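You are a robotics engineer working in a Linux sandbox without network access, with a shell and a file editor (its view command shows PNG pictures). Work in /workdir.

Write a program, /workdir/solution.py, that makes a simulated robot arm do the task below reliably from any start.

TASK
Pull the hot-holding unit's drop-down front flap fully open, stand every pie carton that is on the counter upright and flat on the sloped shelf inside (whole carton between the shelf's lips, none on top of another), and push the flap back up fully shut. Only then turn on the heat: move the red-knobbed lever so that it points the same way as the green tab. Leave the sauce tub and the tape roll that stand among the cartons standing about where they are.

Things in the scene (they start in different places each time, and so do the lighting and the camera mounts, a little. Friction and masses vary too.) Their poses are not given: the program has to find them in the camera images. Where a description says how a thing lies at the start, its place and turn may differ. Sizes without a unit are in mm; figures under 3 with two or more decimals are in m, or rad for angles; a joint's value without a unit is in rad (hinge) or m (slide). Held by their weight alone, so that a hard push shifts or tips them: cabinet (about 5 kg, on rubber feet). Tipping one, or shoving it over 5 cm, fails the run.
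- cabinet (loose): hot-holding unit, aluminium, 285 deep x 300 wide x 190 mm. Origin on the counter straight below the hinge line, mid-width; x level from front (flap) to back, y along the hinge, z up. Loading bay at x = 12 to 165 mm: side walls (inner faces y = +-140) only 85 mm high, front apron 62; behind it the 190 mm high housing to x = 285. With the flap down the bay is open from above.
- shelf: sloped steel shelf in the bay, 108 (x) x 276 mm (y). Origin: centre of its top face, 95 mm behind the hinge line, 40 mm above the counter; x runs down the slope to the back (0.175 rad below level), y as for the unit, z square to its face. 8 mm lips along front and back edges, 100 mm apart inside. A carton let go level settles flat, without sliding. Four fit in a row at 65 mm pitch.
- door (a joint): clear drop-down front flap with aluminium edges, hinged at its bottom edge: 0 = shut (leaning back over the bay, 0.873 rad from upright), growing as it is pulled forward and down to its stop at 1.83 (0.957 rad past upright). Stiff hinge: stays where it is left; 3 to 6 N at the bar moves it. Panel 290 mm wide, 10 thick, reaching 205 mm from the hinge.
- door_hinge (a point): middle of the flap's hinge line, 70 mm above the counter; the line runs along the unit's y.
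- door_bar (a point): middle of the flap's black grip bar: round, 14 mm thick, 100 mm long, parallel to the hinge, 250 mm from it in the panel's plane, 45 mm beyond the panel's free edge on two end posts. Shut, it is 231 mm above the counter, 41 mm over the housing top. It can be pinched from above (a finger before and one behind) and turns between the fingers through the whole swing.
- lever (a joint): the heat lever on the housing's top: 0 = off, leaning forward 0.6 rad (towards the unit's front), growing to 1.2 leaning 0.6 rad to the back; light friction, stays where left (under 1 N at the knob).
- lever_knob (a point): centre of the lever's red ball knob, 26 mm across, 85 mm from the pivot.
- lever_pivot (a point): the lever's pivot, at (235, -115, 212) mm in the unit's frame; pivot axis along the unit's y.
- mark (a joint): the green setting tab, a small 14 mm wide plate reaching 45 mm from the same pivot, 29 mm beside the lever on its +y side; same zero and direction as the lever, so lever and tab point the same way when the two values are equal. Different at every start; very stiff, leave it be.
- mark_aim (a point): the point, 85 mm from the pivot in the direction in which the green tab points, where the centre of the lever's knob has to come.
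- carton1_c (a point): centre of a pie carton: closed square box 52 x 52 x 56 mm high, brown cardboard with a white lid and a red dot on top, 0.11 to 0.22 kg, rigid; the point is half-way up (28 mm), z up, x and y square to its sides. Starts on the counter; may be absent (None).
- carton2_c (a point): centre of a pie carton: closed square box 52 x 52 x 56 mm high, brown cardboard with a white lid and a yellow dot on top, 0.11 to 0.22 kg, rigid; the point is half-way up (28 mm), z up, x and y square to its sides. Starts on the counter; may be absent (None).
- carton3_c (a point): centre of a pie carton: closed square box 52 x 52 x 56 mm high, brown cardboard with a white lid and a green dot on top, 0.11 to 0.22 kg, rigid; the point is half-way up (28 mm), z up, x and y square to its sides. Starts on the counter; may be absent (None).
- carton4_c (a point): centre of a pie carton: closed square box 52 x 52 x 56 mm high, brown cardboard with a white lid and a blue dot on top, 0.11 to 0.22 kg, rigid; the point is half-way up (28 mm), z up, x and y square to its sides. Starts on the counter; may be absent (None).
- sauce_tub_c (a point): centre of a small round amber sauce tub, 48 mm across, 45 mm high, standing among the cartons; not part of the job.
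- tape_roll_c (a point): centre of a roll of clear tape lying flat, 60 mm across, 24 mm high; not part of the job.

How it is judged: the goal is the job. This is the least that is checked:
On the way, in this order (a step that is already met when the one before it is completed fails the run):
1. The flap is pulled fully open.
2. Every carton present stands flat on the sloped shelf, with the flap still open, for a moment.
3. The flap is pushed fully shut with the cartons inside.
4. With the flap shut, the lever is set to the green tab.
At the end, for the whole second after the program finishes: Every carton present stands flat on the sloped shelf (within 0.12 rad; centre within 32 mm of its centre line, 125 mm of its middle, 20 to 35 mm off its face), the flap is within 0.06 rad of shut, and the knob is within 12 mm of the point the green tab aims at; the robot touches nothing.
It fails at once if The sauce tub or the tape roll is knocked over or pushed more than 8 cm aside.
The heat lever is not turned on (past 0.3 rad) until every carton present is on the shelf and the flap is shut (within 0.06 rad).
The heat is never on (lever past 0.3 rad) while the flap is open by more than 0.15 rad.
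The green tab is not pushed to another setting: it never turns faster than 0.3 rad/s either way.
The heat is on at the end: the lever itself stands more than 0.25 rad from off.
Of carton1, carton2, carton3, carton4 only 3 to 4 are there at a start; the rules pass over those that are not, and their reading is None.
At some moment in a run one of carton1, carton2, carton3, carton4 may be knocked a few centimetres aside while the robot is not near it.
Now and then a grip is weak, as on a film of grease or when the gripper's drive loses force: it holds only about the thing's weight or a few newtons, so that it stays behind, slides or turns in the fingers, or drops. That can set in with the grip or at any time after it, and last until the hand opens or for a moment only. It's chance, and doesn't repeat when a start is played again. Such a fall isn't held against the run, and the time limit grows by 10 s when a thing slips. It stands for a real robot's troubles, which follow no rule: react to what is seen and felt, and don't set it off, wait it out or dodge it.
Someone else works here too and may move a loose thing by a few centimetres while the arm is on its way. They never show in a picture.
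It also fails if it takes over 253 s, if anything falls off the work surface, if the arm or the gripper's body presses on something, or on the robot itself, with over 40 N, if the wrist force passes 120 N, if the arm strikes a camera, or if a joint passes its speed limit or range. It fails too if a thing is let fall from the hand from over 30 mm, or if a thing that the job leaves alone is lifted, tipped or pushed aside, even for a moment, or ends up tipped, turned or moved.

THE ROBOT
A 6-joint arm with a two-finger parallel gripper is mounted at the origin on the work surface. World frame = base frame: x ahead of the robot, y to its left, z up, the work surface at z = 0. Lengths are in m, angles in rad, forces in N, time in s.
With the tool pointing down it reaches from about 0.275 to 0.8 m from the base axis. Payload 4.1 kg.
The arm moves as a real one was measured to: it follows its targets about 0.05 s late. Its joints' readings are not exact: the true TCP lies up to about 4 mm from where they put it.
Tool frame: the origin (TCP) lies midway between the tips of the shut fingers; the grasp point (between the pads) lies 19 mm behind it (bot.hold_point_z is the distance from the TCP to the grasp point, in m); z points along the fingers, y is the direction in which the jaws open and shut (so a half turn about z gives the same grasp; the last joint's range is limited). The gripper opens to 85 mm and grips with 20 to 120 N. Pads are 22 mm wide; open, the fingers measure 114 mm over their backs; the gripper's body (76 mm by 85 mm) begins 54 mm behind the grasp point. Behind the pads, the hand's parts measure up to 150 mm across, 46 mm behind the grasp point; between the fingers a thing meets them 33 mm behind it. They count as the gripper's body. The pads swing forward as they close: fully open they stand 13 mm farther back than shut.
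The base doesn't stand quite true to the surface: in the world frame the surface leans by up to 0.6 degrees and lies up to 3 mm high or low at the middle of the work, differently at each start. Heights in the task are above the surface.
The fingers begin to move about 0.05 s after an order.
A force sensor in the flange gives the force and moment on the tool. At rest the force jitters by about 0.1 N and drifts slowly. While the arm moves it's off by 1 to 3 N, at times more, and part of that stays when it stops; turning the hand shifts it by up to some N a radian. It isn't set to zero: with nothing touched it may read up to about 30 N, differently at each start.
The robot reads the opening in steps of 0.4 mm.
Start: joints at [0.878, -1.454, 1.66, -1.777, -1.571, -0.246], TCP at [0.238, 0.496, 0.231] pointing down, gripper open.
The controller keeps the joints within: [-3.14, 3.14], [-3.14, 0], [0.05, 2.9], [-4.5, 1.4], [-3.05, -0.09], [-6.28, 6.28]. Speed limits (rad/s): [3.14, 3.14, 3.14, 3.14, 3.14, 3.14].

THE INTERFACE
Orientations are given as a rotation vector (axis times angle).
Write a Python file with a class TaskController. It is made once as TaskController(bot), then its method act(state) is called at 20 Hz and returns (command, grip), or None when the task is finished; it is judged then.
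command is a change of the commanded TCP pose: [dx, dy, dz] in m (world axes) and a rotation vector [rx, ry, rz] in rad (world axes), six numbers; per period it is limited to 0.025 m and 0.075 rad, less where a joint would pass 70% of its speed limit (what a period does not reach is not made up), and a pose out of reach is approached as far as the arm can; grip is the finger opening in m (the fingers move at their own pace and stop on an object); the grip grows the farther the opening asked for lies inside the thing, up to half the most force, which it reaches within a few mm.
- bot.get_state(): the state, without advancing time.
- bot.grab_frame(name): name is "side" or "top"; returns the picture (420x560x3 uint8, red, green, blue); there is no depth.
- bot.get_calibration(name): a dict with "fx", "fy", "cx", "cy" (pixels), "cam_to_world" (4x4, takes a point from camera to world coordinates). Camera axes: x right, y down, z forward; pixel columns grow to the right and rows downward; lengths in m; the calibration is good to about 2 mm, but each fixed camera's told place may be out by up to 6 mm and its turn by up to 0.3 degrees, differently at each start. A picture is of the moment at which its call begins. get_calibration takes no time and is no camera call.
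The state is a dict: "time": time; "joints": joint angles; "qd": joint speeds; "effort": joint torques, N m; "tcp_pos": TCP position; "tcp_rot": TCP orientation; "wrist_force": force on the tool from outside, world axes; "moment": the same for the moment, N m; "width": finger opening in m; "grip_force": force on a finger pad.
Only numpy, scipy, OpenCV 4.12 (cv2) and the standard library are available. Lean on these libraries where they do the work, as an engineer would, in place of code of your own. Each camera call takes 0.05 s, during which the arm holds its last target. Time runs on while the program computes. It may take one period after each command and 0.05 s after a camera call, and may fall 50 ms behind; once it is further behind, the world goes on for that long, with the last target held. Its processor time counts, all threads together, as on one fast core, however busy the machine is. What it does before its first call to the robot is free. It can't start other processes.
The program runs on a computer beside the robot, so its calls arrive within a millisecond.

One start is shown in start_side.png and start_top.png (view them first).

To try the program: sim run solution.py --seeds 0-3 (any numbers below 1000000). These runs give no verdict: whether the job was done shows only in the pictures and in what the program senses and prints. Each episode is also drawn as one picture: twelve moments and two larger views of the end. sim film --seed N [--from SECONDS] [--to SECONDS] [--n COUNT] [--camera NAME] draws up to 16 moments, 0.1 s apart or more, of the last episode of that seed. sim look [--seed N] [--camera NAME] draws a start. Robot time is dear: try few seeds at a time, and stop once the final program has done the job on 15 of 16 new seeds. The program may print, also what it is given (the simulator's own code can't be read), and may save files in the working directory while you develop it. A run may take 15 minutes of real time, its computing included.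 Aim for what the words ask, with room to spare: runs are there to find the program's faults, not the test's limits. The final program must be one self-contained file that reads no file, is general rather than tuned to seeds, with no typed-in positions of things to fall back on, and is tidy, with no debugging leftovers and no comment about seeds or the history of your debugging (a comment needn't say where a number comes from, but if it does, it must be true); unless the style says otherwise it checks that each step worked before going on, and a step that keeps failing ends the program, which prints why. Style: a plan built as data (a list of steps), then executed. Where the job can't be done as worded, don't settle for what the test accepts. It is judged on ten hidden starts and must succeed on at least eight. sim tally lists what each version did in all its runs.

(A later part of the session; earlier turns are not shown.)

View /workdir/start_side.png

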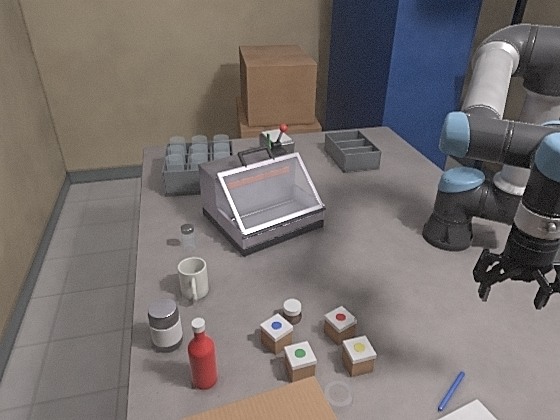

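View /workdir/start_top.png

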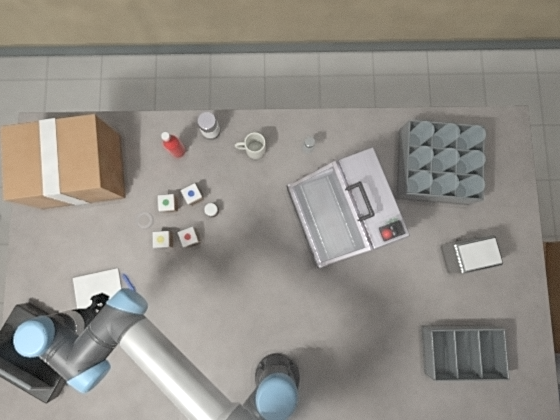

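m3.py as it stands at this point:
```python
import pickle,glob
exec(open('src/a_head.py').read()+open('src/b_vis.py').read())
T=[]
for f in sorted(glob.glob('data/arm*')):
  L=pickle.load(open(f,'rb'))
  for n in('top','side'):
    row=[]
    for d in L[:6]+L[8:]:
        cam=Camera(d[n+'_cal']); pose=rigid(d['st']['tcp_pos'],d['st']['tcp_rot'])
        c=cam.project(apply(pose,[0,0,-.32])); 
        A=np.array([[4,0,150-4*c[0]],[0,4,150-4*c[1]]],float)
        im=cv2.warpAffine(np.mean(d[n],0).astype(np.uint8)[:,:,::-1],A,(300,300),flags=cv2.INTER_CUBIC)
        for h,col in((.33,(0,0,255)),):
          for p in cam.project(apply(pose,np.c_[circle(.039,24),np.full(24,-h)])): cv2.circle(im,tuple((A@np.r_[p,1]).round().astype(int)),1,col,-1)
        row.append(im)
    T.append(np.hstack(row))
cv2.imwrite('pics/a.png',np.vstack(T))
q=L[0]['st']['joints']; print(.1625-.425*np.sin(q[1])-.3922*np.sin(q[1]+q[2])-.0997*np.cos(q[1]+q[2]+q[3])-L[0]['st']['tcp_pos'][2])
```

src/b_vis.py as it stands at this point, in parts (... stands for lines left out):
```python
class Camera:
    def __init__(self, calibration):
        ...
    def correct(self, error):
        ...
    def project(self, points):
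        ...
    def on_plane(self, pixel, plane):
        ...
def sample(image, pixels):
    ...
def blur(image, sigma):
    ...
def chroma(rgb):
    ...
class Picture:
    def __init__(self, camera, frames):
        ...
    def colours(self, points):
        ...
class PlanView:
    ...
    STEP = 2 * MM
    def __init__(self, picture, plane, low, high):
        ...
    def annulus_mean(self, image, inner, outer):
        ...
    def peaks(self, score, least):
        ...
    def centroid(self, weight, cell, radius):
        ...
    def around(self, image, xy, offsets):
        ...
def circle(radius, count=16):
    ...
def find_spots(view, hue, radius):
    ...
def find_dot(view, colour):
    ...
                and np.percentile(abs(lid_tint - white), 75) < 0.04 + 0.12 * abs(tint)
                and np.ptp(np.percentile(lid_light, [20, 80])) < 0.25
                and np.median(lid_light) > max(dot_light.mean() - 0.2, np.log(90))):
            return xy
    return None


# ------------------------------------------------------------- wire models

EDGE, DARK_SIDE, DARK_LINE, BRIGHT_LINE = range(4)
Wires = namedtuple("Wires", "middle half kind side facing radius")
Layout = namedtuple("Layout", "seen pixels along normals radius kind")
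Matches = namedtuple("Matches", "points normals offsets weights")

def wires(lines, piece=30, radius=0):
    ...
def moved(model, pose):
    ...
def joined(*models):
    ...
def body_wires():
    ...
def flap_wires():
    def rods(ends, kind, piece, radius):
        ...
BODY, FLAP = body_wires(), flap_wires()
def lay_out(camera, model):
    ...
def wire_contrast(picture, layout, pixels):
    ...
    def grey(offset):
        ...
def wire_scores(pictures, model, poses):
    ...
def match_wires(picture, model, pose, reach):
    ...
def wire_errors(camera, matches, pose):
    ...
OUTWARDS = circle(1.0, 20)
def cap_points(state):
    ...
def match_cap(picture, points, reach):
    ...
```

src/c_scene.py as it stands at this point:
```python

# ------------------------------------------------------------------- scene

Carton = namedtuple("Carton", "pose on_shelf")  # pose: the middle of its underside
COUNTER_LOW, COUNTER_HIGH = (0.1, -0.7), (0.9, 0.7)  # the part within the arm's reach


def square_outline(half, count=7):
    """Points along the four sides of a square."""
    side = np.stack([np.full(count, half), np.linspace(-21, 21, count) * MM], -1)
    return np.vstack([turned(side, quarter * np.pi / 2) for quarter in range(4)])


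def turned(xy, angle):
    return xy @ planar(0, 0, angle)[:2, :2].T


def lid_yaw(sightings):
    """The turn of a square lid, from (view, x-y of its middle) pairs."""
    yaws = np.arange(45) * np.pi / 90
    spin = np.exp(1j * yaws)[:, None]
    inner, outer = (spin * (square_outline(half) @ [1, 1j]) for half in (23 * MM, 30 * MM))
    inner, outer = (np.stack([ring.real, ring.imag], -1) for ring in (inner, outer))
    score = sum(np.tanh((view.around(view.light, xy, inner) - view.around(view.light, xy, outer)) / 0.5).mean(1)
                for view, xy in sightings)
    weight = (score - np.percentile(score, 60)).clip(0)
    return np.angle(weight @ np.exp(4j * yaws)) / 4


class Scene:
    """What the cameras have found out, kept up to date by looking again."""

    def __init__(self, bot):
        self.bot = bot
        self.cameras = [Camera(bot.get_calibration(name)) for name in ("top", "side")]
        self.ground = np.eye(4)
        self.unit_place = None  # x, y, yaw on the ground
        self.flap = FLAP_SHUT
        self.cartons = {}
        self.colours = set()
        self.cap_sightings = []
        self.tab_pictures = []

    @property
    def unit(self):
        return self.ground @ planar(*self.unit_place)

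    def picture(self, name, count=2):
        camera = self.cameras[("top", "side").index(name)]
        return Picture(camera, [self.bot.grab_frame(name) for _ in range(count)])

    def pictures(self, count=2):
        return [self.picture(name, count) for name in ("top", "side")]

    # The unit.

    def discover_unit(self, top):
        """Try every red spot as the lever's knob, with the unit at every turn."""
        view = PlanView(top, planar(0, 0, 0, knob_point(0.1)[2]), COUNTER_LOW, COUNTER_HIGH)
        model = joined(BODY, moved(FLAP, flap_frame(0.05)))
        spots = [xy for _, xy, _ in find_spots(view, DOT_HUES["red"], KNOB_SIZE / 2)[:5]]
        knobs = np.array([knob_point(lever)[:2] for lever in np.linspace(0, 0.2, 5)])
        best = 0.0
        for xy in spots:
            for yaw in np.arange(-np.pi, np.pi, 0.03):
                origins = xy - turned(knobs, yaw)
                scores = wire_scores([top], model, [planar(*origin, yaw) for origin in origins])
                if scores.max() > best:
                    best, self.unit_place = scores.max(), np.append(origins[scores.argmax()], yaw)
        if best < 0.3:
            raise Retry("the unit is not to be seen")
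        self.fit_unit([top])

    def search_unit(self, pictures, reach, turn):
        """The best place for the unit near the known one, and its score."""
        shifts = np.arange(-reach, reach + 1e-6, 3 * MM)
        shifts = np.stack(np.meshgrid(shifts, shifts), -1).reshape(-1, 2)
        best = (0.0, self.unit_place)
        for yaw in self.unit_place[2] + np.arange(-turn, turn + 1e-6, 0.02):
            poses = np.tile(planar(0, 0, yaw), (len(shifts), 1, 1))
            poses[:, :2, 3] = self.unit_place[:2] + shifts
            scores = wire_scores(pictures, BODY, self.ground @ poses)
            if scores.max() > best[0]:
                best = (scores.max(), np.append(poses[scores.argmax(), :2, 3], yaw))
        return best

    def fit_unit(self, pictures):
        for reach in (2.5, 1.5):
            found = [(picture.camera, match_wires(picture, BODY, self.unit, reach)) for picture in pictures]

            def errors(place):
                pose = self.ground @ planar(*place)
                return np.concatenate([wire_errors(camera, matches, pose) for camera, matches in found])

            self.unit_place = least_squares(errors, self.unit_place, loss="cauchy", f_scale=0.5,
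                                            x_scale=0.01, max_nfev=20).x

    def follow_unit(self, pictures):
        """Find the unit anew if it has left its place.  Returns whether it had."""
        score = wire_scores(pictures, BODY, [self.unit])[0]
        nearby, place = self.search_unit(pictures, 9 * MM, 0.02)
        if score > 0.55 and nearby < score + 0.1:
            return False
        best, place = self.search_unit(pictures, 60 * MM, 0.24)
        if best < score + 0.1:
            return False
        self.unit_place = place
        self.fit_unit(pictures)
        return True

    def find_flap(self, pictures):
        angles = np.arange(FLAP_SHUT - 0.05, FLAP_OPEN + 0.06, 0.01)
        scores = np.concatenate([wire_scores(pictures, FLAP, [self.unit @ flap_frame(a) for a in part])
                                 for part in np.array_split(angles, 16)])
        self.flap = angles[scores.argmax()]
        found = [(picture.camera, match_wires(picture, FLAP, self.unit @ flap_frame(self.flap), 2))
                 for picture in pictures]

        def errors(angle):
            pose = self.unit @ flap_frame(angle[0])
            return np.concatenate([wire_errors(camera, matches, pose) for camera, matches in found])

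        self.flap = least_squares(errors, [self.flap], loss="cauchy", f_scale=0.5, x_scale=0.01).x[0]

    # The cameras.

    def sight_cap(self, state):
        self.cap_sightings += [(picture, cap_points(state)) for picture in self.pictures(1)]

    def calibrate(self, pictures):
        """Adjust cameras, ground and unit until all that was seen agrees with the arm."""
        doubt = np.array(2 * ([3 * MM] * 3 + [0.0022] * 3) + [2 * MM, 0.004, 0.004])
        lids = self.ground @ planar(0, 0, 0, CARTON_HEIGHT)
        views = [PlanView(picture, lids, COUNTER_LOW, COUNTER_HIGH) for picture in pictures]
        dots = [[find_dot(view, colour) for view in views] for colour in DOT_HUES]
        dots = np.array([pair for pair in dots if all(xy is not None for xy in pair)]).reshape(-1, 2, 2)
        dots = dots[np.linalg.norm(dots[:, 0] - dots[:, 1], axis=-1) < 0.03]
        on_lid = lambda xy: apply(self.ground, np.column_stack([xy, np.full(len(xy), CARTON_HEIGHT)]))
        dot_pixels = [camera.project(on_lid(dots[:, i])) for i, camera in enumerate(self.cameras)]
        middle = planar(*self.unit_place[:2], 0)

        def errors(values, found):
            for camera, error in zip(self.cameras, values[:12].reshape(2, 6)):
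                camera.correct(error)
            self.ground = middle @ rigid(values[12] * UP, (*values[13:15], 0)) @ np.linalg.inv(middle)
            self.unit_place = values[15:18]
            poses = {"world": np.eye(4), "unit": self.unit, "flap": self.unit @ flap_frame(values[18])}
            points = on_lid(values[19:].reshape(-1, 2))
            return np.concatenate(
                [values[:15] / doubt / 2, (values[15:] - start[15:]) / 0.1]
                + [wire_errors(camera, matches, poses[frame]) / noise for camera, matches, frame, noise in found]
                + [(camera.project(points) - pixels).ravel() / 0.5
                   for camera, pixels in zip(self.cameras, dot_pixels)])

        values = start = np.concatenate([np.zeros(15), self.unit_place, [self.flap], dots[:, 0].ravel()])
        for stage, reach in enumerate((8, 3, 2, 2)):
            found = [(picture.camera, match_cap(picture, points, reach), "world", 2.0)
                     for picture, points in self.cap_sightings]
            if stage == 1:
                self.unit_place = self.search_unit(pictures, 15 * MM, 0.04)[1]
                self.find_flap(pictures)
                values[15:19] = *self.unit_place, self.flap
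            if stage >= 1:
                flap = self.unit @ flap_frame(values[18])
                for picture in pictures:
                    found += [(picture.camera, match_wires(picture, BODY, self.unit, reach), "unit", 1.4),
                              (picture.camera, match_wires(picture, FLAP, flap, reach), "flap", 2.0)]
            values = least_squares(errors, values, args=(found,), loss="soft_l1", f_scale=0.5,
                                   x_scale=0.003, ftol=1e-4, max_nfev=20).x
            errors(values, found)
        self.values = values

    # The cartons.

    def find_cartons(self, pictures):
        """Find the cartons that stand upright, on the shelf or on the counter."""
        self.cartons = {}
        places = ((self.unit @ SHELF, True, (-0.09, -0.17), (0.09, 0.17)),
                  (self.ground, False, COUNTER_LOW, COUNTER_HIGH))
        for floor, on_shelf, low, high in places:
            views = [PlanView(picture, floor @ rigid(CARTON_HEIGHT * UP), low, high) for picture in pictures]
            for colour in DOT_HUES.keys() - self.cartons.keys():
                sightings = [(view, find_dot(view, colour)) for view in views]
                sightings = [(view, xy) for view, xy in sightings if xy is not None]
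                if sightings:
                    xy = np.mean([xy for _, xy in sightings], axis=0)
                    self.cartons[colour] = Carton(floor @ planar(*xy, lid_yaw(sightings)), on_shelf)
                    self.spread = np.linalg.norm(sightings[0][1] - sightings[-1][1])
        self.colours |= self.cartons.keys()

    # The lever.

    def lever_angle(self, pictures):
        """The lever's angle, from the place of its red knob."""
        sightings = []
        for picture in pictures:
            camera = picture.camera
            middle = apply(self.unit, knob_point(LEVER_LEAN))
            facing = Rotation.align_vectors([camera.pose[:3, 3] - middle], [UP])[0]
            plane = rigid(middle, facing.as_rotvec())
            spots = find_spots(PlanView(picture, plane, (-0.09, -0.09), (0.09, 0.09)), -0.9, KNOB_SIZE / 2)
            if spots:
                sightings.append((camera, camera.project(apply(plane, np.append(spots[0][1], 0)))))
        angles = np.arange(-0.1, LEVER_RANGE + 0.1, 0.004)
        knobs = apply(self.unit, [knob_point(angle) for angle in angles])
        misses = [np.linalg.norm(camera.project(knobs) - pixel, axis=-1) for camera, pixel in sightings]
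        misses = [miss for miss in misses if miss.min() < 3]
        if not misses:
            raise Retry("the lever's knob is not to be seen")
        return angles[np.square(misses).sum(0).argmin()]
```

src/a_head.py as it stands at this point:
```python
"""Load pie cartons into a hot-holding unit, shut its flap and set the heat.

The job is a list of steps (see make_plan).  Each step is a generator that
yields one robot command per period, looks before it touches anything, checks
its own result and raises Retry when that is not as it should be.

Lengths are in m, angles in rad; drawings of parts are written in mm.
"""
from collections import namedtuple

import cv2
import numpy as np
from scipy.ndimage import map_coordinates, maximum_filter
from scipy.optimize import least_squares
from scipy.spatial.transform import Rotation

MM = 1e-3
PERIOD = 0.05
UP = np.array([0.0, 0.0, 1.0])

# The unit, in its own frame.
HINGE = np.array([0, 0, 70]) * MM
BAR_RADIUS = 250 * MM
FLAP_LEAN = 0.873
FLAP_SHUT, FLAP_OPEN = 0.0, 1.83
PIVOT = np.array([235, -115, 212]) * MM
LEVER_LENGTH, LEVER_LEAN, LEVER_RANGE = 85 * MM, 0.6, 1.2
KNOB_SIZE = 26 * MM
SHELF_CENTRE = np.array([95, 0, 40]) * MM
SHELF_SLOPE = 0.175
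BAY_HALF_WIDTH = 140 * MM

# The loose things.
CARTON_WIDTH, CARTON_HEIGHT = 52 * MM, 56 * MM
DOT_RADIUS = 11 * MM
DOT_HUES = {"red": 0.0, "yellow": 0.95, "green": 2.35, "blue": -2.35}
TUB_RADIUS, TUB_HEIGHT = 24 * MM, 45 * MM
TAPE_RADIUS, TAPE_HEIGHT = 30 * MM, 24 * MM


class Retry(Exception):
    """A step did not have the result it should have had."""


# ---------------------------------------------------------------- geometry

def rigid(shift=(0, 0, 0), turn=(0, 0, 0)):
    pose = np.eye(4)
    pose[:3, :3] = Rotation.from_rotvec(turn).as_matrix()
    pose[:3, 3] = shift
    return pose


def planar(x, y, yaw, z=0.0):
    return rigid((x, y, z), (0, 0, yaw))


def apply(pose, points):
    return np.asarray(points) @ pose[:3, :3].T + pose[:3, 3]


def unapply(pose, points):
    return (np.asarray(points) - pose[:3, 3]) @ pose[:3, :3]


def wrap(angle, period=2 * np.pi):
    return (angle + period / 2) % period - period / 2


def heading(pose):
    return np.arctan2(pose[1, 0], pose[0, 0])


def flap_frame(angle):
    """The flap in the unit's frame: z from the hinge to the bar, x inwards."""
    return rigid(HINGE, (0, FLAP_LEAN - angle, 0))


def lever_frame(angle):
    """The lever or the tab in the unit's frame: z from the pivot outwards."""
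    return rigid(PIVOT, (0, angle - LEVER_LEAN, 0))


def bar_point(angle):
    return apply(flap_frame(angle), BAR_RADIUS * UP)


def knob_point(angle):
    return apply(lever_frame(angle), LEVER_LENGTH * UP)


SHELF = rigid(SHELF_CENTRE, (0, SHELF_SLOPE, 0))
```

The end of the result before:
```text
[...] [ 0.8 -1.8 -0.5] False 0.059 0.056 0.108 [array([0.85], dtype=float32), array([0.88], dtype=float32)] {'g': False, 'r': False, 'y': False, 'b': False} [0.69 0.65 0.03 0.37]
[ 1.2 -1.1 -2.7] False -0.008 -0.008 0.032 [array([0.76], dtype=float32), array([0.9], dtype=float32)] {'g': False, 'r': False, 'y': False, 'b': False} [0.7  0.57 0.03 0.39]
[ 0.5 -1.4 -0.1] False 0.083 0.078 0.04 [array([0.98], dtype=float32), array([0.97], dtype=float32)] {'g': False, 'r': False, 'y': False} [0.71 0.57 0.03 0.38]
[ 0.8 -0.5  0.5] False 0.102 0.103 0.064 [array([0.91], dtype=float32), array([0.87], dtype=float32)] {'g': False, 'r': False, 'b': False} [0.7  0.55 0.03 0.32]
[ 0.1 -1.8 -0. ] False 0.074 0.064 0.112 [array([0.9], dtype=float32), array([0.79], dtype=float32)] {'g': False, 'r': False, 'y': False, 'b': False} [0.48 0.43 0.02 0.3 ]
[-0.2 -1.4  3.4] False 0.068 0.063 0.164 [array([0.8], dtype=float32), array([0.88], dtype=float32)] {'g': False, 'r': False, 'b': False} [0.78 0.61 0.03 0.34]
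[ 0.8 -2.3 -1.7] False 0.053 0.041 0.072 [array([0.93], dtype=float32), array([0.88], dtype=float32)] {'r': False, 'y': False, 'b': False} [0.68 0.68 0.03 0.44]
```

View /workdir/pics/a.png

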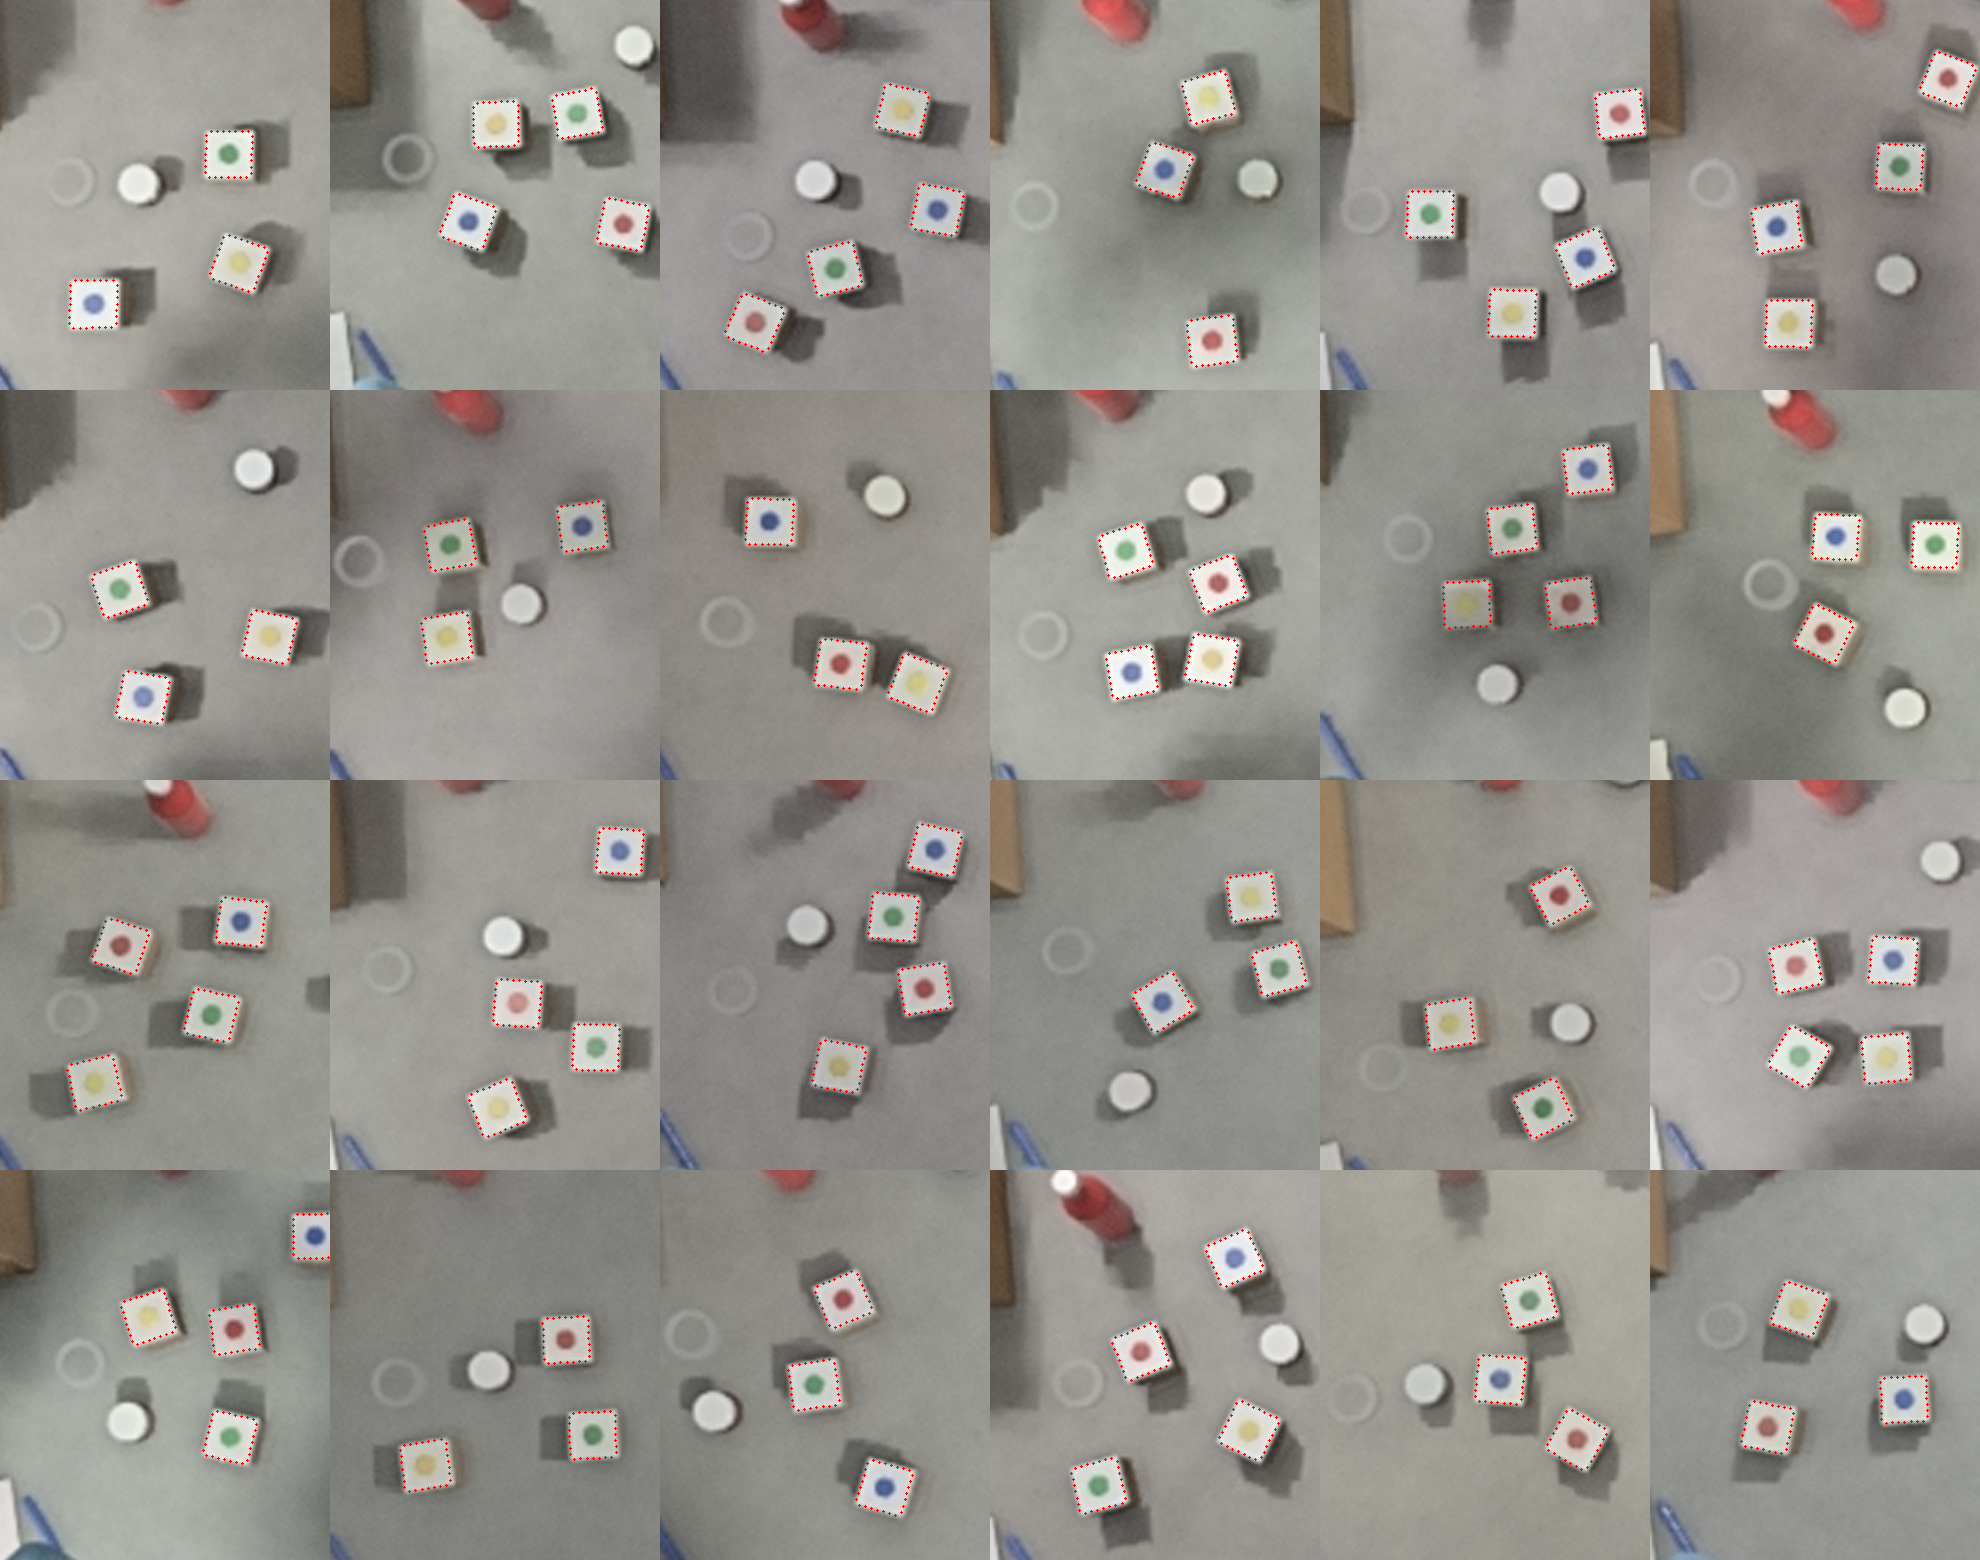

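```bash
cd /workdir; cat >> src/c_scene.py <<'E'
    def tab_angle(self):
        return 0.8

    # What stands around a carton.

    def surroundings(self, top, colour):
        """Outline points of the low and of the tall things near a carton on the counter."""
        centre = unapply(self.ground, self.cartons[colour].pose[:3, 3])[:2]
        view_at = lambda z: PlanView(top, self.ground @ rigid(z * UP), centre - 0.15, centre + 0.15)
        cartons = {name: np.linalg.inv(self.ground) @ carton.pose for name, carton in self.cartons.items()}
        outline = np.column_stack([square_outline(CARTON_WIDTH / 2, 9), np.zeros(36)])
        low = [apply(pose, outline)[:, :2] for name, pose in cartons.items() if name != colour]
        known = [pose[:2, 3] for pose in cartons.values()]
        for radius, height, contrast in ((TUB_RADIUS, TUB_HEIGHT, 0.12), (TAPE_RADIUS, TAPE_HEIGHT / 2, 0.015)):
            for xy in find_rounds(view_at(height), radius, contrast):
                if np.linalg.norm(known - xy, axis=-1).min() > 35 * MM:
                    known.append(xy)
                    low.append(xy + circle(radius, 24))
                    break
        view = view_at(CARTON_HEIGHT)
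        counter = np.median(view.chroma.real) + 1j * np.median(view.chroma.imag)
        odd = (abs(view.chroma - counter) > 0.3) | (view.light > np.percentile(view.light, 80) + 0.25)
        tall = view.xy[odd]
        tall = tall[np.linalg.norm(tall[:, None] - known, axis=-1).min(1) > 55 * MM]
        return np.vstack(low + [np.empty((0, 2))]) - centre, tall - centre

E
python3 - <<'E'
s=open('src/b_vis.py').read()
s=s.replace('''# ------------------------------------------------------------- wire models''','''def find_rounds(view, radius, contrast):
    """The x-y of round things whose rim is brighter than the counter, the clearest first."""
    light = blur(view.light, 1.0)
    shifted = lambda xy: np.roll(light, -np.round(xy[::-1] / view.STEP).astype(int), (0, 1))
    falls = [shifted(inner) - shifted(outer)
             for inner, outer in zip(circle(radius - 5 * MM), circle(radius + 4 * MM))]
    return [view.xy[cell] for cell in view.peaks(np.sort(falls, axis=0)[3], contrast)]


# ------------------------------------------------------------- wire models''')
s=s.replace("np.linspace(-21, 21, count)","np.linspace(-21, 21, count)")
open('src/b_vis.py','w').write(s)
s=open('src/c_scene.py').read()
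s=s.replace("def square_outline(half, count=7):","def square_outline(half, span):").replace("np.full(count, half), np.linspace(-21, 21, count) * MM]","np.full(7, half), np.linspace(-span, span, 7)]")
s=s.replace("(square_outline(half) @","(square_outline(half, 21 * MM) @").replace("square_outline(CARTON_WIDTH / 2, 9), np.zeros(36)","square_outline(CARTON_WIDTH / 2, CARTON_WIDTH / 2), np.zeros(28)")
open('src/c_scene.py','w').write(s)
E
cat > src/e_job.py <<'E'

# ------------------------------------------------------------------- steps

FINGER_THICKNESS, PAD_WIDTH = 14.5 * MM, 22 * MM
HAND_HALF_SIZE = np.array([75, 40]) * MM  # along and across the jaws, behind the pads
BAR_OPENING, BAR_DEPTH = 44 * MM, 16 * MM  # depth: TCP below the middle of the thing
KNOB_OPENING, KNOB_DEPTH = 50 * MM, 15 * MM
CARTON_OPENING, CARTON_GRIP_HEIGHT = 72 * MM, 22 * MM  # height: TCP over the underside
RELEASE_X = 84 * MM  # in front of the shelf's middle, so that the hand clears the housing
LOOK_RADIUS = 0.32


def box_distance(points, half_size):
    """The least distance from points to a box about the origin."""
    outside = np.abs(points) - half_size
    distances = np.linalg.norm(outside.clip(0), axis=-1) + outside.max(-1).clip(max=0)
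    return distances.min(initial=np.inf)


def grasp_room(low, tall, yaw, opening):
    """The room left around the open hand, for things placed relative to the grasp."""
    fingers = (opening / 2 + FINGER_THICKNESS, PAD_WIDTH / 2)
    return min(box_distance(turned(low, -yaw), fingers), box_distance(turned(tall, -yaw), HAND_HALF_SIZE))


def next_slot(spans, count):
    """Where along the shelf to put the next of `count` cartons, and the gaps that leaves."""
    edges = np.concatenate([[-BAY_HALF_WIDTH], np.ravel(sorted(spans)), [BAY_HALF_WIDTH]]).reshape(-1, 2)
    lengths = edges[:, 1] - edges[:, 0]
    gaps = lambda filled: (lengths - filled * CARTON_WIDTH) / (filled + 1)
    filled = np.zeros(len(edges))
    for _ in range(count):
        filled[gaps(filled + 1).argmax()] += 1
    last = np.flatnonzero(filled)[-1]
    return edges[last, 1] - gaps(filled)[last] - CARTON_WIDTH / 2, gaps(filled)[filled > 0].min()


class Job:
    """The steps that a plan is made of."""

    def __init__(self, arm, scene):
        self.arm, self.scene = arm, scene

    # Getting about.

    def at_unit(self, *point):
        return apply(self.scene.unit, np.ravel(point))

    def facing_unit(self):
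        return hand_turn(heading(self.scene.unit))

    def clear_height(self):
        """A height for the TCP that is over everything on the unit."""
        return max(knob_point(LEVER_LEAN)[2] + KNOB_SIZE / 2, bar_point(self.scene.flap)[2] + 7 * MM) + 0.03

    def travel(self, point, turn):
        """Go up, across and down to a point."""
        height = self.clear_height()
        ends = [np.append(end[:2], max(end[2], height)) for end in (self.arm.target, point)]
        yield from self.arm.move([ends[0], *self.around_base(*ends), ends[1], point], turn)
        yield from self.arm.settle()

    @staticmethod
    def around_base(start, end):
        """Points between two others that keep clear of the arm's base."""
        points = np.linspace(start, end, 7)[1:-1]
        radii = np.linalg.norm(points[:, :2], axis=1, keepdims=True)
        points[:, :2] *= np.maximum(LOOK_RADIUS / radii, 1)
        return points

    def stand_back(self):
        """Draw the arm in, so that both cameras see the unit and the counter in front of it."""
        direction = self.at_unit(-0.25, 0, 0)[:2]
        point = np.append(direction / np.linalg.norm(direction) * LOOK_RADIUS, self.clear_height())
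        if np.linalg.norm(point - self.arm.target) > 0.03:
            yield from self.travel(point, self.facing_unit())

    def look(self):
        yield from self.stand_back()
        pictures = self.scene.pictures(3)
        self.scene.follow_unit(pictures)
        self.scene.find_flap(pictures)
        return pictures

    def confirm_unit(self):
        if self.scene.follow_unit([self.scene.picture("side")]):
            raise Retry("the unit was moved")

    def reach_down(self, point, speed=0.06, limit=7.0):
        """Go down to a point; on meeting anything, go back up."""
        start = self.arm.target
        yield from self.arm.tare()
        if (yield from self.arm.move([point], speed=speed, stop=lambda: np.linalg.norm(self.arm.force) > limit)):
            yield from self.arm.move([start], speed=0.1)
            raise Retry("the hand met something on its way down")

    # Survey.

    def survey(self):
        """Find the unit, show the wrist to the cameras to align them with the arm, count the cartons."""
        arm, scene = self.arm, self.scene
        yield from arm.settle()
        pictures = scene.pictures()
        scene.discover_unit(pictures[0])
        scene.find_flap(pictures[:1])
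        scene.find_cartons(pictures[:1])
        if not scene.cartons:
            raise Retry("no carton is to be seen")
        cartons = np.mean([carton.pose[:3, 3] for carton in scene.cartons.values()], axis=0)
        stops = [(cartons + 0.26 * UP,), (self.at_unit(-0.13, 0, 0.26), self.at_unit(-0.13, 0, 0.15)),
                 (self.at_unit(-0.13, 0, 0.28), self.at_unit(0.08, 0.06, 0.28))]
        scene.sight_cap(arm.state)
        for way in stops:
            yield from arm.move(way, self.facing_unit())
            yield from arm.settle()
            scene.sight_cap(arm.state)
        pictures = yield from self.look()
        scene.sight_cap(arm.state)
        scene.calibrate(pictures)
        scene.find_cartons(pictures)

    # The flap.

    def swing_flap(self, goal):
        arm, scene = self.arm, self.scene
        yield from self.look()
        grasp = bar_point(scene.flap) - BAR_DEPTH * UP
        arm.opening = BAR_OPENING
        yield from self.travel(self.at_unit(grasp + 0.055 * UP), self.facing_unit())
        self.confirm_unit()
        yield from self.reach_down(self.at_unit(grasp))
        try:
            yield from self.pinch_bar()
            yield from self.carry_bar(goal)
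        finally:
            yield from arm.grip(BAR_OPENING - 10 * MM)
            yield from arm.move([arm.target + 0.04 * UP], speed=0.15)
        yield from self.look()
        if abs(scene.flap - goal) > 0.025:
            raise Retry(f"the flap stands at {scene.flap:.2f} rad")

    def pinch_bar(self):
        """Shut the fingers slowly, giving way to the one that touches first."""
        arm = self.arm
        ahead = self.scene.unit[:3, 0]
        yield from arm.grip(30 * MM)
        yield from arm.tare()
        for opening in np.concatenate([np.arange(30, 8, -1.5), np.full(6, 8)]) * MM:
            arm.opening = opening
            yield from arm.step(arm.target + ahead * give_way(arm.force @ ahead, 1.0))
        if not 9 * MM < arm.width < 19 * MM:
            raise Retry("the fingers missed the bar")

    def carry_bar(self, goal):
        """Take the bar round the hinge until the flap meets its stop."""
        arm, scene = self.arm, self.scene
        angle, sense = scene.flap, np.sign(goal - FLAP_LEAN)
        offset = arm.target - self.at_unit(bar_point(angle))
        rate, drags = 0.0, []
        while (left := sense * (goal - angle)) > -0.04:
            rate = min(rate + 0.04, 0.55, max(2.5 * (left - 0.03), 0.04))
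            angle += sense * rate * PERIOD
            inward, sideways, outward = (scene.unit @ flap_frame(angle))[:3, :3].T
            offset += outward * give_way(arm.force @ outward, 3.0) + sideways * give_way(arm.force @ sideways, 4.0)
            yield from arm.step(self.at_unit(bar_point(angle)) + offset)
            scene.flap = angle
            drag = sense * arm.force @ inward
            if arm.width < 7 * MM:
                raise Retry("the bar slipped from the fingers")
            if left > 0.035:
                drags.append(drag)
            usual = np.median(drags[-10:]) if len(drags) > 5 else 8.0
            if drag > (usual + 4 if left < 0.05 else 20):
                break
        for _ in range(8):
            yield from arm.step(arm.target + give_way(arm.force, 3.0))

    # The cartons.

    def load(self, count):
        """Move cartons until `count` of them (or all that there are) stand well on the shelf."""
        scene = self.scene
        for _ in range(len(DOT_HUES) + 2):
            pictures = yield from self.look()
            scene.find_cartons(pictures)
            if sum(carton.on_shelf for carton in scene.cartons.values()) >= min(count, len(scene.colours)):
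                return
            waiting = [colour for colour, carton in scene.cartons.items() if not carton.on_shelf]
            if not waiting:
                raise Retry("a carton is out of sight")
            colour, yaw, opening = self.choose_grasp(pictures[0], waiting)
            spans = []
            for carton in scene.cartons.values():
                if carton.on_shelf:
                    pose = np.linalg.inv(scene.unit) @ carton.pose
                    half = CARTON_WIDTH / 2 * np.abs(pose[1, :2]).sum()
                    spans.append((pose[1, 3] - half, pose[1, 3] + half))
            slot, gap = next_slot(spans, len(scene.colours) - len(spans))
            self.slot = slot
            yield from self.pick(colour, yaw, opening)
            yield from self.place(slot)
        raise Retry("the cartons do not stay on the shelf")

    def choose_grasp(self, top, colours):
        """The carton, jaw direction and opening with enough room, and then the nearest to the unit."""
        options = []
        ahead = heading(self.scene.unit)
        for colour in colours:
            pose = self.scene.cartons[colour].pose
            low, tall = self.scene.surroundings(top, colour)
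            distance = np.linalg.norm(pose[:3, 3] - self.scene.unit[:3, 3])
            for yaw in heading(pose) + np.array([0, np.pi / 2]):
                turn = wrap(yaw - ahead, np.pi)
                for opening in (CARTON_OPENING, CARTON_OPENING - 6 * MM):
                    room = grasp_room(low, tall, yaw, opening)
                    merit = (min(room, 14 * MM) + 0.6 * (opening - CARTON_OPENING) * (room > 0)
                             - 0.01 * distance - 0.0005 * abs(turn))
                    options.append((merit, colour, ahead + turn, opening))
        return max(options)[1:]

    def confirm_carton(self, colour):
        pose = self.scene.cartons[colour].pose
        view = PlanView(self.scene.picture("side"), pose @ rigid(CARTON_HEIGHT * UP), (-0.1, -0.1), (0.1, 0.1))
        xy = find_dot(view, colour)
        self.conf = xy
        if xy is not None and np.linalg.norm(xy) > 5 * MM:
            raise Retry(f"the {colour} carton was moved")

    def pick(self, colour, yaw, opening):
        arm = self.arm
        grasp = self.scene.cartons[colour].pose[:3, 3] + CARTON_GRIP_HEIGHT * UP
        arm.opening = opening
        yield from self.travel(grasp + 0.11 * UP, hand_turn(yaw))
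        self.confirm_carton(colour)
        yield from arm.move([grasp + 0.045 * UP], speed=0.2)
        yield from arm.wait(0.1)
        self.confirm_carton(colour)
        yield from self.reach_down(grasp)
        yield from arm.wait(0.1)
        yield from arm.grip(CARTON_WIDTH - 10 * MM)
        if not self.holding():
            yield from arm.grip(opening)
            raise Retry(f"the fingers missed the {colour} carton")

    def holding(self):
        return abs(self.arm.width - CARTON_WIDTH) < 4 * MM

    def place(self, slot):
        arm, scene = self.arm, self.scene
        start = unapply(scene.unit, arm.target)
        bar = bar_point(scene.flap)
        over = bar[2] + 0.03 + CARTON_GRIP_HEIGHT
        hover = np.array([0.035, slot, 0.135 + CARTON_GRIP_HEIGHT])
        way = [start + 0.08 * UP]
        for x in (max(start[0], bar[0] - 0.08), bar[0] + 0.035):
            way.append([x, np.interp(x, (start[0], hover[0]), (start[1], hover[1])), over])
        if (yield from arm.move(apply(scene.unit, way + [hover]), self.facing_unit(), stop=lambda: not self.holding())):
            yield from arm.wait(0.5)
            raise Retry("the carton slipped from the fingers")
        yield from arm.settle()
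        scene.follow_unit([scene.picture("side")])
        seat = SHELF_CENTRE[2] + (SHELF_CENTRE[0] - RELEASE_X + CARTON_WIDTH / 2) * np.tan(SHELF_SLOPE)
        release = np.array([RELEASE_X, slot, seat + CARTON_GRIP_HEIGHT])
        yield from arm.move([self.at_unit(release + 0.075 * UP)], self.facing_unit(), speed=0.15)
        yield from arm.wait(0.1)
        yield from self.reach_down(self.at_unit(release + 0.01 * UP))
        yield from arm.wait(0.1)
        yield from arm.tare()
        yield from arm.move([self.at_unit(release - 0.008 * UP)], speed=0.012, stop=lambda: arm.force[2] > 3)
        self.touch = unapply(scene.unit, arm.position) - release
        yield from arm.grip(CARTON_OPENING)
        yield from arm.move([arm.target + 0.05 * UP, self.at_unit(hover)], speed=0.15)

    # The lever.

    def set_lever(self):
        arm, scene = self.arm, self.scene
        pictures = yield from self.look()
        if scene.flap > 0.03:
            raise Retry("the flap is not shut")
        tab, bias = scene.tab_angle(), 0.0
        lever = scene.lever_angle(pictures)
        for _ in range(4):
            yield from self.push_lever(lever, tab - bias)
            lever = scene.lever_angle((yield from self.look()))
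            if abs(lever - tab) < 0.025:
                return
            bias = np.clip(bias + lever - tab, -0.1, 0.1)
        raise Retry("the lever does not come to the tab")

    def push_lever(self, start, goal):
        """Straddle the knob with the open fingers and push it along with one pad."""
        arm = self.arm
        sense = np.sign(goal - start)
        play = np.array([sense * (KNOB_OPENING - KNOB_SIZE) / 2, 0, 0])
        around = lambda angle: knob_point(angle) - KNOB_DEPTH * UP
        arm.opening = KNOB_OPENING
        yield from self.travel(self.at_unit(around(start) + 0.05 * UP), self.facing_unit())
        self.confirm_unit()
        yield from self.reach_down(self.at_unit(around(start)))
        way = [self.at_unit(around(angle) + play) for angle in np.linspace(start, goal, 12)]
        stuck = yield from arm.move(way, speed=0.035, stop=lambda: np.linalg.norm(arm.force) > 10)
        yield from arm.wait(0.2)
        free = arm.target - self.scene.unit[:3, :3] @ play
        yield from arm.move([free], speed=0.06)
        yield from arm.move([free + 0.04 * UP], speed=0.15)
        if stuck:
            raise Retry("the lever does not give")


def give_way(force, slack):
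    """How far to yield in one period to the part of a force that exceeds `slack`."""
    return np.clip((force - np.clip(force, -slack, slack)) * 0.03 * MM, -MM, MM)


# -------------------------------------------------------------------- plan

Step = namedtuple("Step", "name action arguments")
TRIES = 5


def make_plan():
    return [
        Step("survey the counter", Job.survey, ()),
        Step("open the flap", Job.swing_flap, (FLAP_OPEN,)),
        *(Step(f"load carton {count}", Job.load, (count,)) for count in range(1, len(DOT_HUES) + 1)),
        Step("shut the flap", Job.swing_flap, (FLAP_SHUT,)),
        Step("set the heat", Job.set_lever, ()),
    ]


class TaskController:
    def __init__(self, bot):
        self.job = Job(Arm(bot.get_state()), Scene(bot))
        self.commands = self.execute(make_plan())

    def execute(self, plan):
        for step in plan:
            for _ in range(TRIES):
                try:
                    yield from step.action(self.job, *step.arguments)
                    break
                except Retry as trouble:
                    print(f"{self.job.arm.state['time']:.1f} s, {step.name}: {trouble}")
            else:
                print(f"Stopped: could not {step.name} in {TRIES} tries.")
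                return
        print("Done.")

    def act(self, state):
        self.job.arm.state = state
        return next(self.commands, None)
E
cat > src/z_dev.py <<'E'

import pickle as _pk, sys as _sys
_TC=TaskController
class _Bot:
    def __init__(s,b): s.b=b; s.frames=[]
    def __getattr__(s,k): return getattr(s.b,k)
    def grab_frame(s,n):
        f=s.b.grab_frame(n); s.frames.append((n,s.owner.t,s.owner.where(),f)); return f
class TaskController(_TC):
    def __init__(s,bot):
        s.bot=_Bot(bot); s.bot.owner=s; s.t=0; s.log=[]; s.looks=[]; _TC.__init__(s,s.bot); s.last=''
        sc=s.job.scene; job=s.job
        s.id='%d'%(sc.cameras[0].told[0,3]*1e5); print('id',s.id); np.set_printoptions(suppress=True,linewidth=200)
        def wrapf(o,name,fn):
            f=getattr(o,name)
            def g(*a):
                r=f(*a); fn(r,*a); return r
            setattr(o,name,g)
        def fc(r,P):
            out=[]
            for k,c in sorted(sc.cartons.items()):
                p=np.linalg.inv(sc.unit@SHELF)@c.pose if c.on_shelf else c.pose
                out.append('%s%s(%.0f,%.0f,%.2f)'%(k[0],'S' if c.on_shelf else '',p[0,3]*1e3,p[1,3]*1e3,heading(p)))
            print('%.1f'%s.t,*out,'slot %.0f'%(getattr(job,'slot',0)*1e3),'touch %.1f'%(getattr(job,'touch',[0,0,0])[2]*1e3))
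        wrapf(sc,'find_cartons',fc)
        def ff(r,P):
            if len(P)==2: s.looks.append(dict(t=s.t,rgb=[p.rgb.astype(np.float16) for p in P],cams=[c.pose.copy() for c in sc.cameras],ground=sc.ground.copy(),place=sc.unit_place.copy(),flap=sc.flap))
            if abs(sc.flap-getattr(s,'pf',9))>.008: print('%.1f flap %.3f'%(s.t,sc.flap),sc.unit_place.round(4)); s.pf=sc.flap
        wrapf(sc,'find_flap',ff)
        wrapf(sc,'follow_unit',lambda r,P: r and print('%.1f UNIT MOVED'%s.t,sc.unit_place.round(4)))
        wrapf(sc,'lever_angle',lambda r,P: print('%.1f lever %.3f'%(s.t,r)))
        wrapf(sc,'tab_angle',lambda r,*a: print('tab %.3f'%r))
    def where(s):
        f=_sys._getframe(2); n=[]
        while f and f.f_code.co_name!='act': n.append(f.f_code.co_name); f=f.f_back
        return '/'.join(n[::-1])
    def act(s,st):
        s.t=st['time']
        try: r=_TC.act(s,st)
        except Exception:
            import traceback; traceback.print_exc(); r=None
        g=s.commands; n=[]
        while g is not None and hasattr(g,'gi_code'): n.append(g.gi_code.co_name); g=g.gi_yieldfrom
        a=s.job.arm; s.log.append(dict(st,where='/'.join(n[1:]),zero=a.zero,target=a.target,opening=a.opening,flap=s.job.scene.flap))
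        if r is None or (s.t>235 and not hasattr(s,'saved')):
            s.saved=1
            _pk.dump(dict(log=s.log,looks=s.looks,frames=[f for f in s.bot.frames if 'look' not in f[2]],cal={n:s.bot.get_calibration(n) for n in('top','side')},unit=s.job.scene.unit,caps=[(p.camera is s.job.scene.cameras[1],p.rgb.astype(np.uint8),q) for p,q in s.job.scene.cap_sightings]),open(f'data/run_{s.id}.pkl','wb'))
        return r
E
cat > mk.sh <<'E'
cat src/a_head.py src/b_vis.py src/c_scene.py src/d_arm.py src/e_job.py > solution.py; cat solution.py src/z_dev.py > dev.py; python3 -c "exec(open('solution.py').read())"
E
sh mk.sh && time sim run dev.py --seeds 0-1
```

```text
seed 0: stopped at 84.93 s: the program stopped with an error, or used up its computing time (84.93 s, 2.33 s of it while the program computed)
  peaks (forces smoothed over 0.04 s; joint_speed as a share of its limit): {'wrist_N': 15.61, 'joint_speed': 0.36}; upsets: ['carton2 knocked at 47.1 s']
  printed:
    Traceback (most recent call last):
      File "/workdir/dev.py", line 1121, in act
        _pk.dump(dict(log=s.log,looks=s.looks,frames=[f for f in s.bot.frames if 'look' not in f[2]],cal={n:s.bot.get_calibration(n) for n in('top','side')},unit=s.job.scene.unit,caps=[(p.camera is s.job.scene.cameras[1],p.rgb.astype(np.uint8),q) for p,q in s.job.scene.cap_sightings]),open(f'data/run_{s.id}.pkl','wb'))
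        ~~~~~~~~^^^^^^^^^^^^^^^^^^^^^^^^^^^^^^^^^^^^^^^^^^^^^^^^^^^^^^^^^^^^^^^^^^^^^^^^^^^^^^^^^^^^^^^^^^^^^^^^^^^^^^^^^^^^^^^^^^^^^^^^^^^^^^^^^^^^^^^^^^^^^^^^^^^^^^^^^^^^^^^^^^^^^^^^^^^^^^^^^^^^^^^^^^^^^^^^^^^^^^^^^^^^^^^^^^^^^^^^^^^^^^^^^^^^^^^^^^^^^^^^^^^^^^^^^^^^^^^^^^^^^^^^^^^^^^^^^^^^^^^^^^^^^^^^^^^^^^^^^^^^^^^^
    OSError: [Errno 27] File too large
    id 40262
    0.2 flap 0.079 [ 0.5263 -0.0865 -1.3493]
    0.2 b(422,408,0.01) g(590,260,-0.01) y(467,247,-0.33) slot 0 touch 0.0
    7.5 b(416,402,0.00) g(583,256,-0.02) y(461,242,-0.33) slot 0 touch 0.0
    21.4 flap 1.832 [ 0.5204 -0.089  -1.3449]
    21.4 b(416,402,0.00) g(583,256,-0.02) y(461,242,-0.33) slot 0 touch 0.0
    35.1 b(416,402,0.00) gS(-9,83,0.01) y(461,242,-0.33) slot 83 touch 1.1
    35.1 b(416,402,0.00) gS(-9,83,0.01) y(461,242,-0.33) slot 83 touch 1.1
    48.6 b(416,402,0.00) gS(-9,83,0.01) yS(-8,-61,-0.02) slot -0 touch 1.2
    48.6 b(416,402,0.00) gS(-9,83,0.01) yS(-8,-61,-0.02) slot -0 touch 1.2
    62.2 bS(-9,11,-0.02) gS(-9,83,0.01) yS(-8,-61,-0.03) slot 11 touch 4.8
    62.2 bS(-9,11,-0.02) gS(-9,83,0.01) yS(-8,-61,-0.03) slot 11 touch 4.8
    76.0 flap 0.006 [ 0.5204 -0.089  -1.3449]
    tab 0.800
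    76.0 lever 0.120
    84.6 lever 0.820
    Done.
seed 1: stopped at 91.90 s: the program stopped with an error, or used up its computing time (91.9 s, 3.35 s of it while the program computed)
  peaks (forces smoothed over 0.04 s; joint_speed as a share of its limit): {'wrist_N': 16.94, 'joint_speed': 0.44}; upsets: ['carton2 knocked at 37.2 s']
  printed:
    Traceback (most recent call last):
      File "/workdir/dev.py", line 1121, in act
        _pk.dump(dict(log=s.log,looks=s.looks,frames=[f for f in s.bot.frames if 'look' not in f[2]],cal={n:s.bot.get_calibration(n) for n in('top','side')},unit=s.job.scene.unit,caps=[(p.camera is s.job.scene.cameras[1],p.rgb.astype(np.uint8),q) for p,q in s.job.scene.cap_sightings]),open(f'data/run_{s.id}.pkl','wb'))
        ~~~~~~~~^^^^^^^^^^^^^^^^^^^^^^^^^^^^^^^^^^^^^^^^^^^^^^^^^^^^^^^^^^^^^^^^^^^^^^^^^^^^^^^^^^^^^^^^^^^^^^^^^^^^^^^^^^^^^^^^^^^^^^^^^^^^^^^^^^^^^^^^^^^^^^^^^^^^^^^^^^^^^^^^^^^^^^^^^^^^^^^^^^^^^^^^^^^^^^^^^^^^^^^^^^^^^^^^^^^^^^^^^^^^^^^^^^^^^^^^^^^^^^^^^^^^^^^^^^^^^^^^^^^^^^^^^^^^^^^^^^^^^^^^^^^^^^^^^^^^^^^^^^^^^^^^
    OSError: [Errno 27] File too large
    id 39597
    0.2 flap 0.005 [ 0.4749 -0.0851 -1.1076]
    0.2 b(574,341,-0.33) r(378,286,0.13) y(657,291,0.25) slot 0 touch 0.0
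    7.6 UNIT MOVED [ 0.4785 -0.0939 -1.1098]
    7.6 flap 0.088 [ 0.4785 -0.0939 -1.1098]
    7.6 flap 0.008 [ 0.4785 -0.0969 -1.1098]
    7.6 b(579,331,-0.35) r(383,275,0.12) y(662,281,0.24) slot 0 touch 0.0
    21.7 flap 1.827 [ 0.4789 -0.0959 -1.1146]
    21.7 b(579,331,-0.35) r(383,275,0.12) y(662,281,0.24) slot 0 touch 0.0
    35.1 b(579,331,-0.35) rS(-11,83,0.01) y(662,281,0.24) slot 83 touch 1.1
    35.1 b(579,331,-0.35) rS(-11,83,0.01) y(662,281,0.24) slot 83 touch 1.1
    38.3 s, load carton 2: the yellow carton was moved
    40.6 b(571,335,-0.03) rS(-11,83,0.01) y(635,329,0.29) slot 0 touch 1.1
    54.7 b(571,335,-0.04) rS(-11,83,0.01) yS(-11,1,-0.01) slot 0 touch -0.5
    54.7 b(571,335,-0.04) rS(-11,83,0.01) yS(-11,1,-0.01) slot 0 touch -0.5
    69.0 bS(-11,-82,-0.00) rS(-11,83,0.01) yS(-11,1,-0.01) slot -83 touch -0.6
    69.0 bS(-11,-82,-0.00) rS(-11,84,0.01) yS(-11,1,-0.01) slot -83 touch -0.6
    82.8 flap 0.000 [ 0.4789 -0.0959 -1.1146]
    tab 0.800
    82.8 lever 0.128
    91.6 lever 0.804
    Done.
seed 0 drawn, picture: /workdir/pics/film_30_0.png
seed 1 drawn, picture: /workdir/pics/film_30_1.png
2 run

real	2m47.611s
user	0m0.041s
sys	0m0.015s
```

View /workdir/pics/film_30_0.png

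```bash
cd /workdir; ls -la data/run*; df -h . | tail -1; sim film --seed 0 --camera xx; sim film --seed 0 --from 29 --to 33.5 --n 12
```

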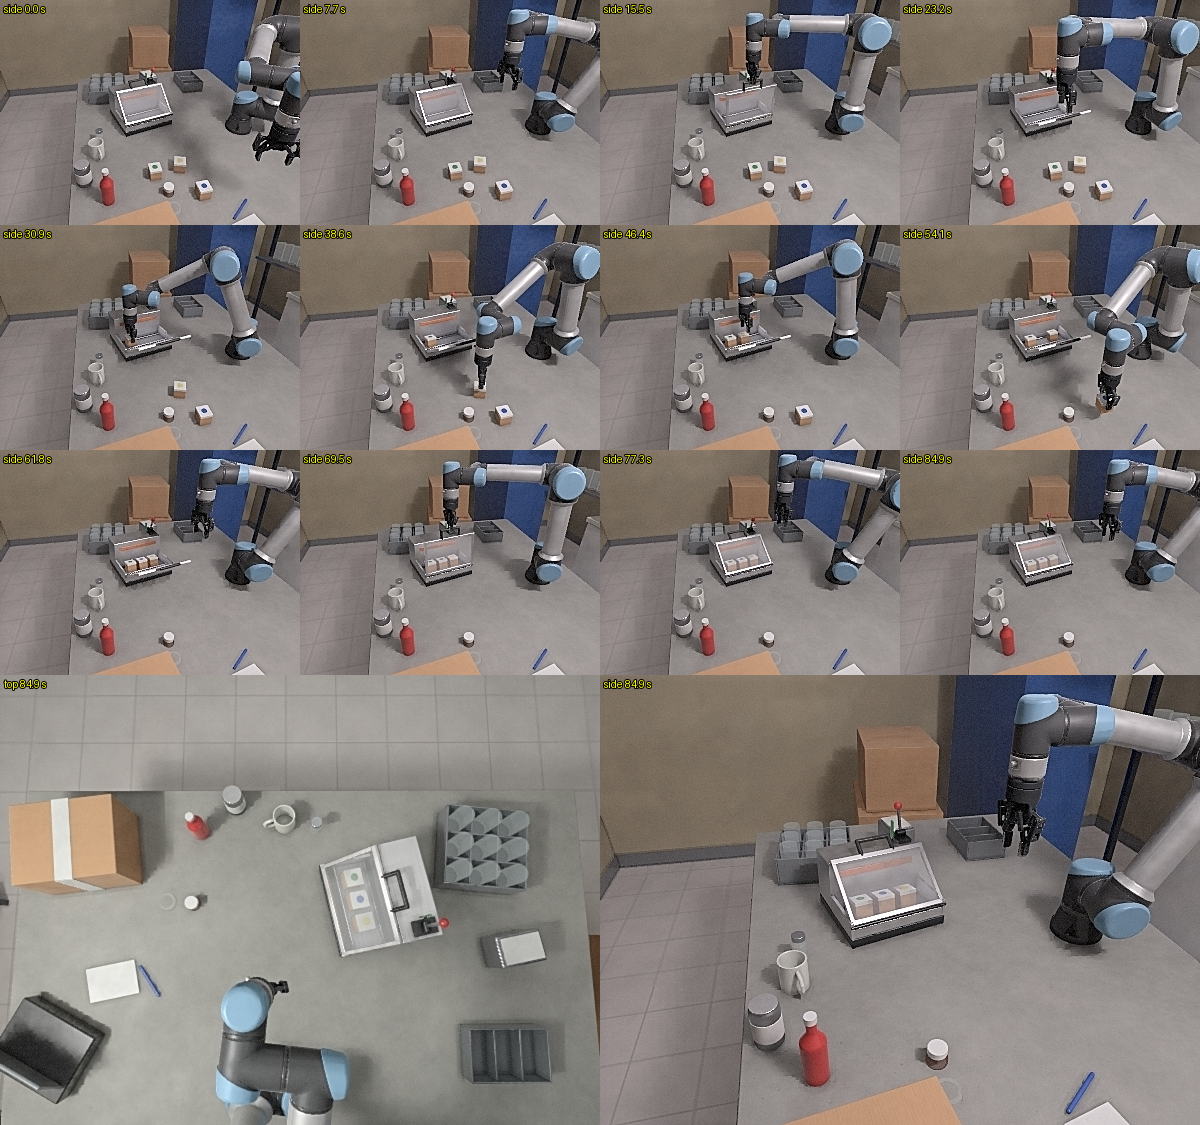

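```text
-rw-r--r-- 1 agent agent 67108864 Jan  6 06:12 data/run_39597.pkl
-rw-r--r-- 1 agent agent 67108864 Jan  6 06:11 data/run_40262.pkl
/dev/vda        252G  2.5G   79G   4% /
picture: /workdir/pics/part_0_0.png
refused: cameras: side, top
```

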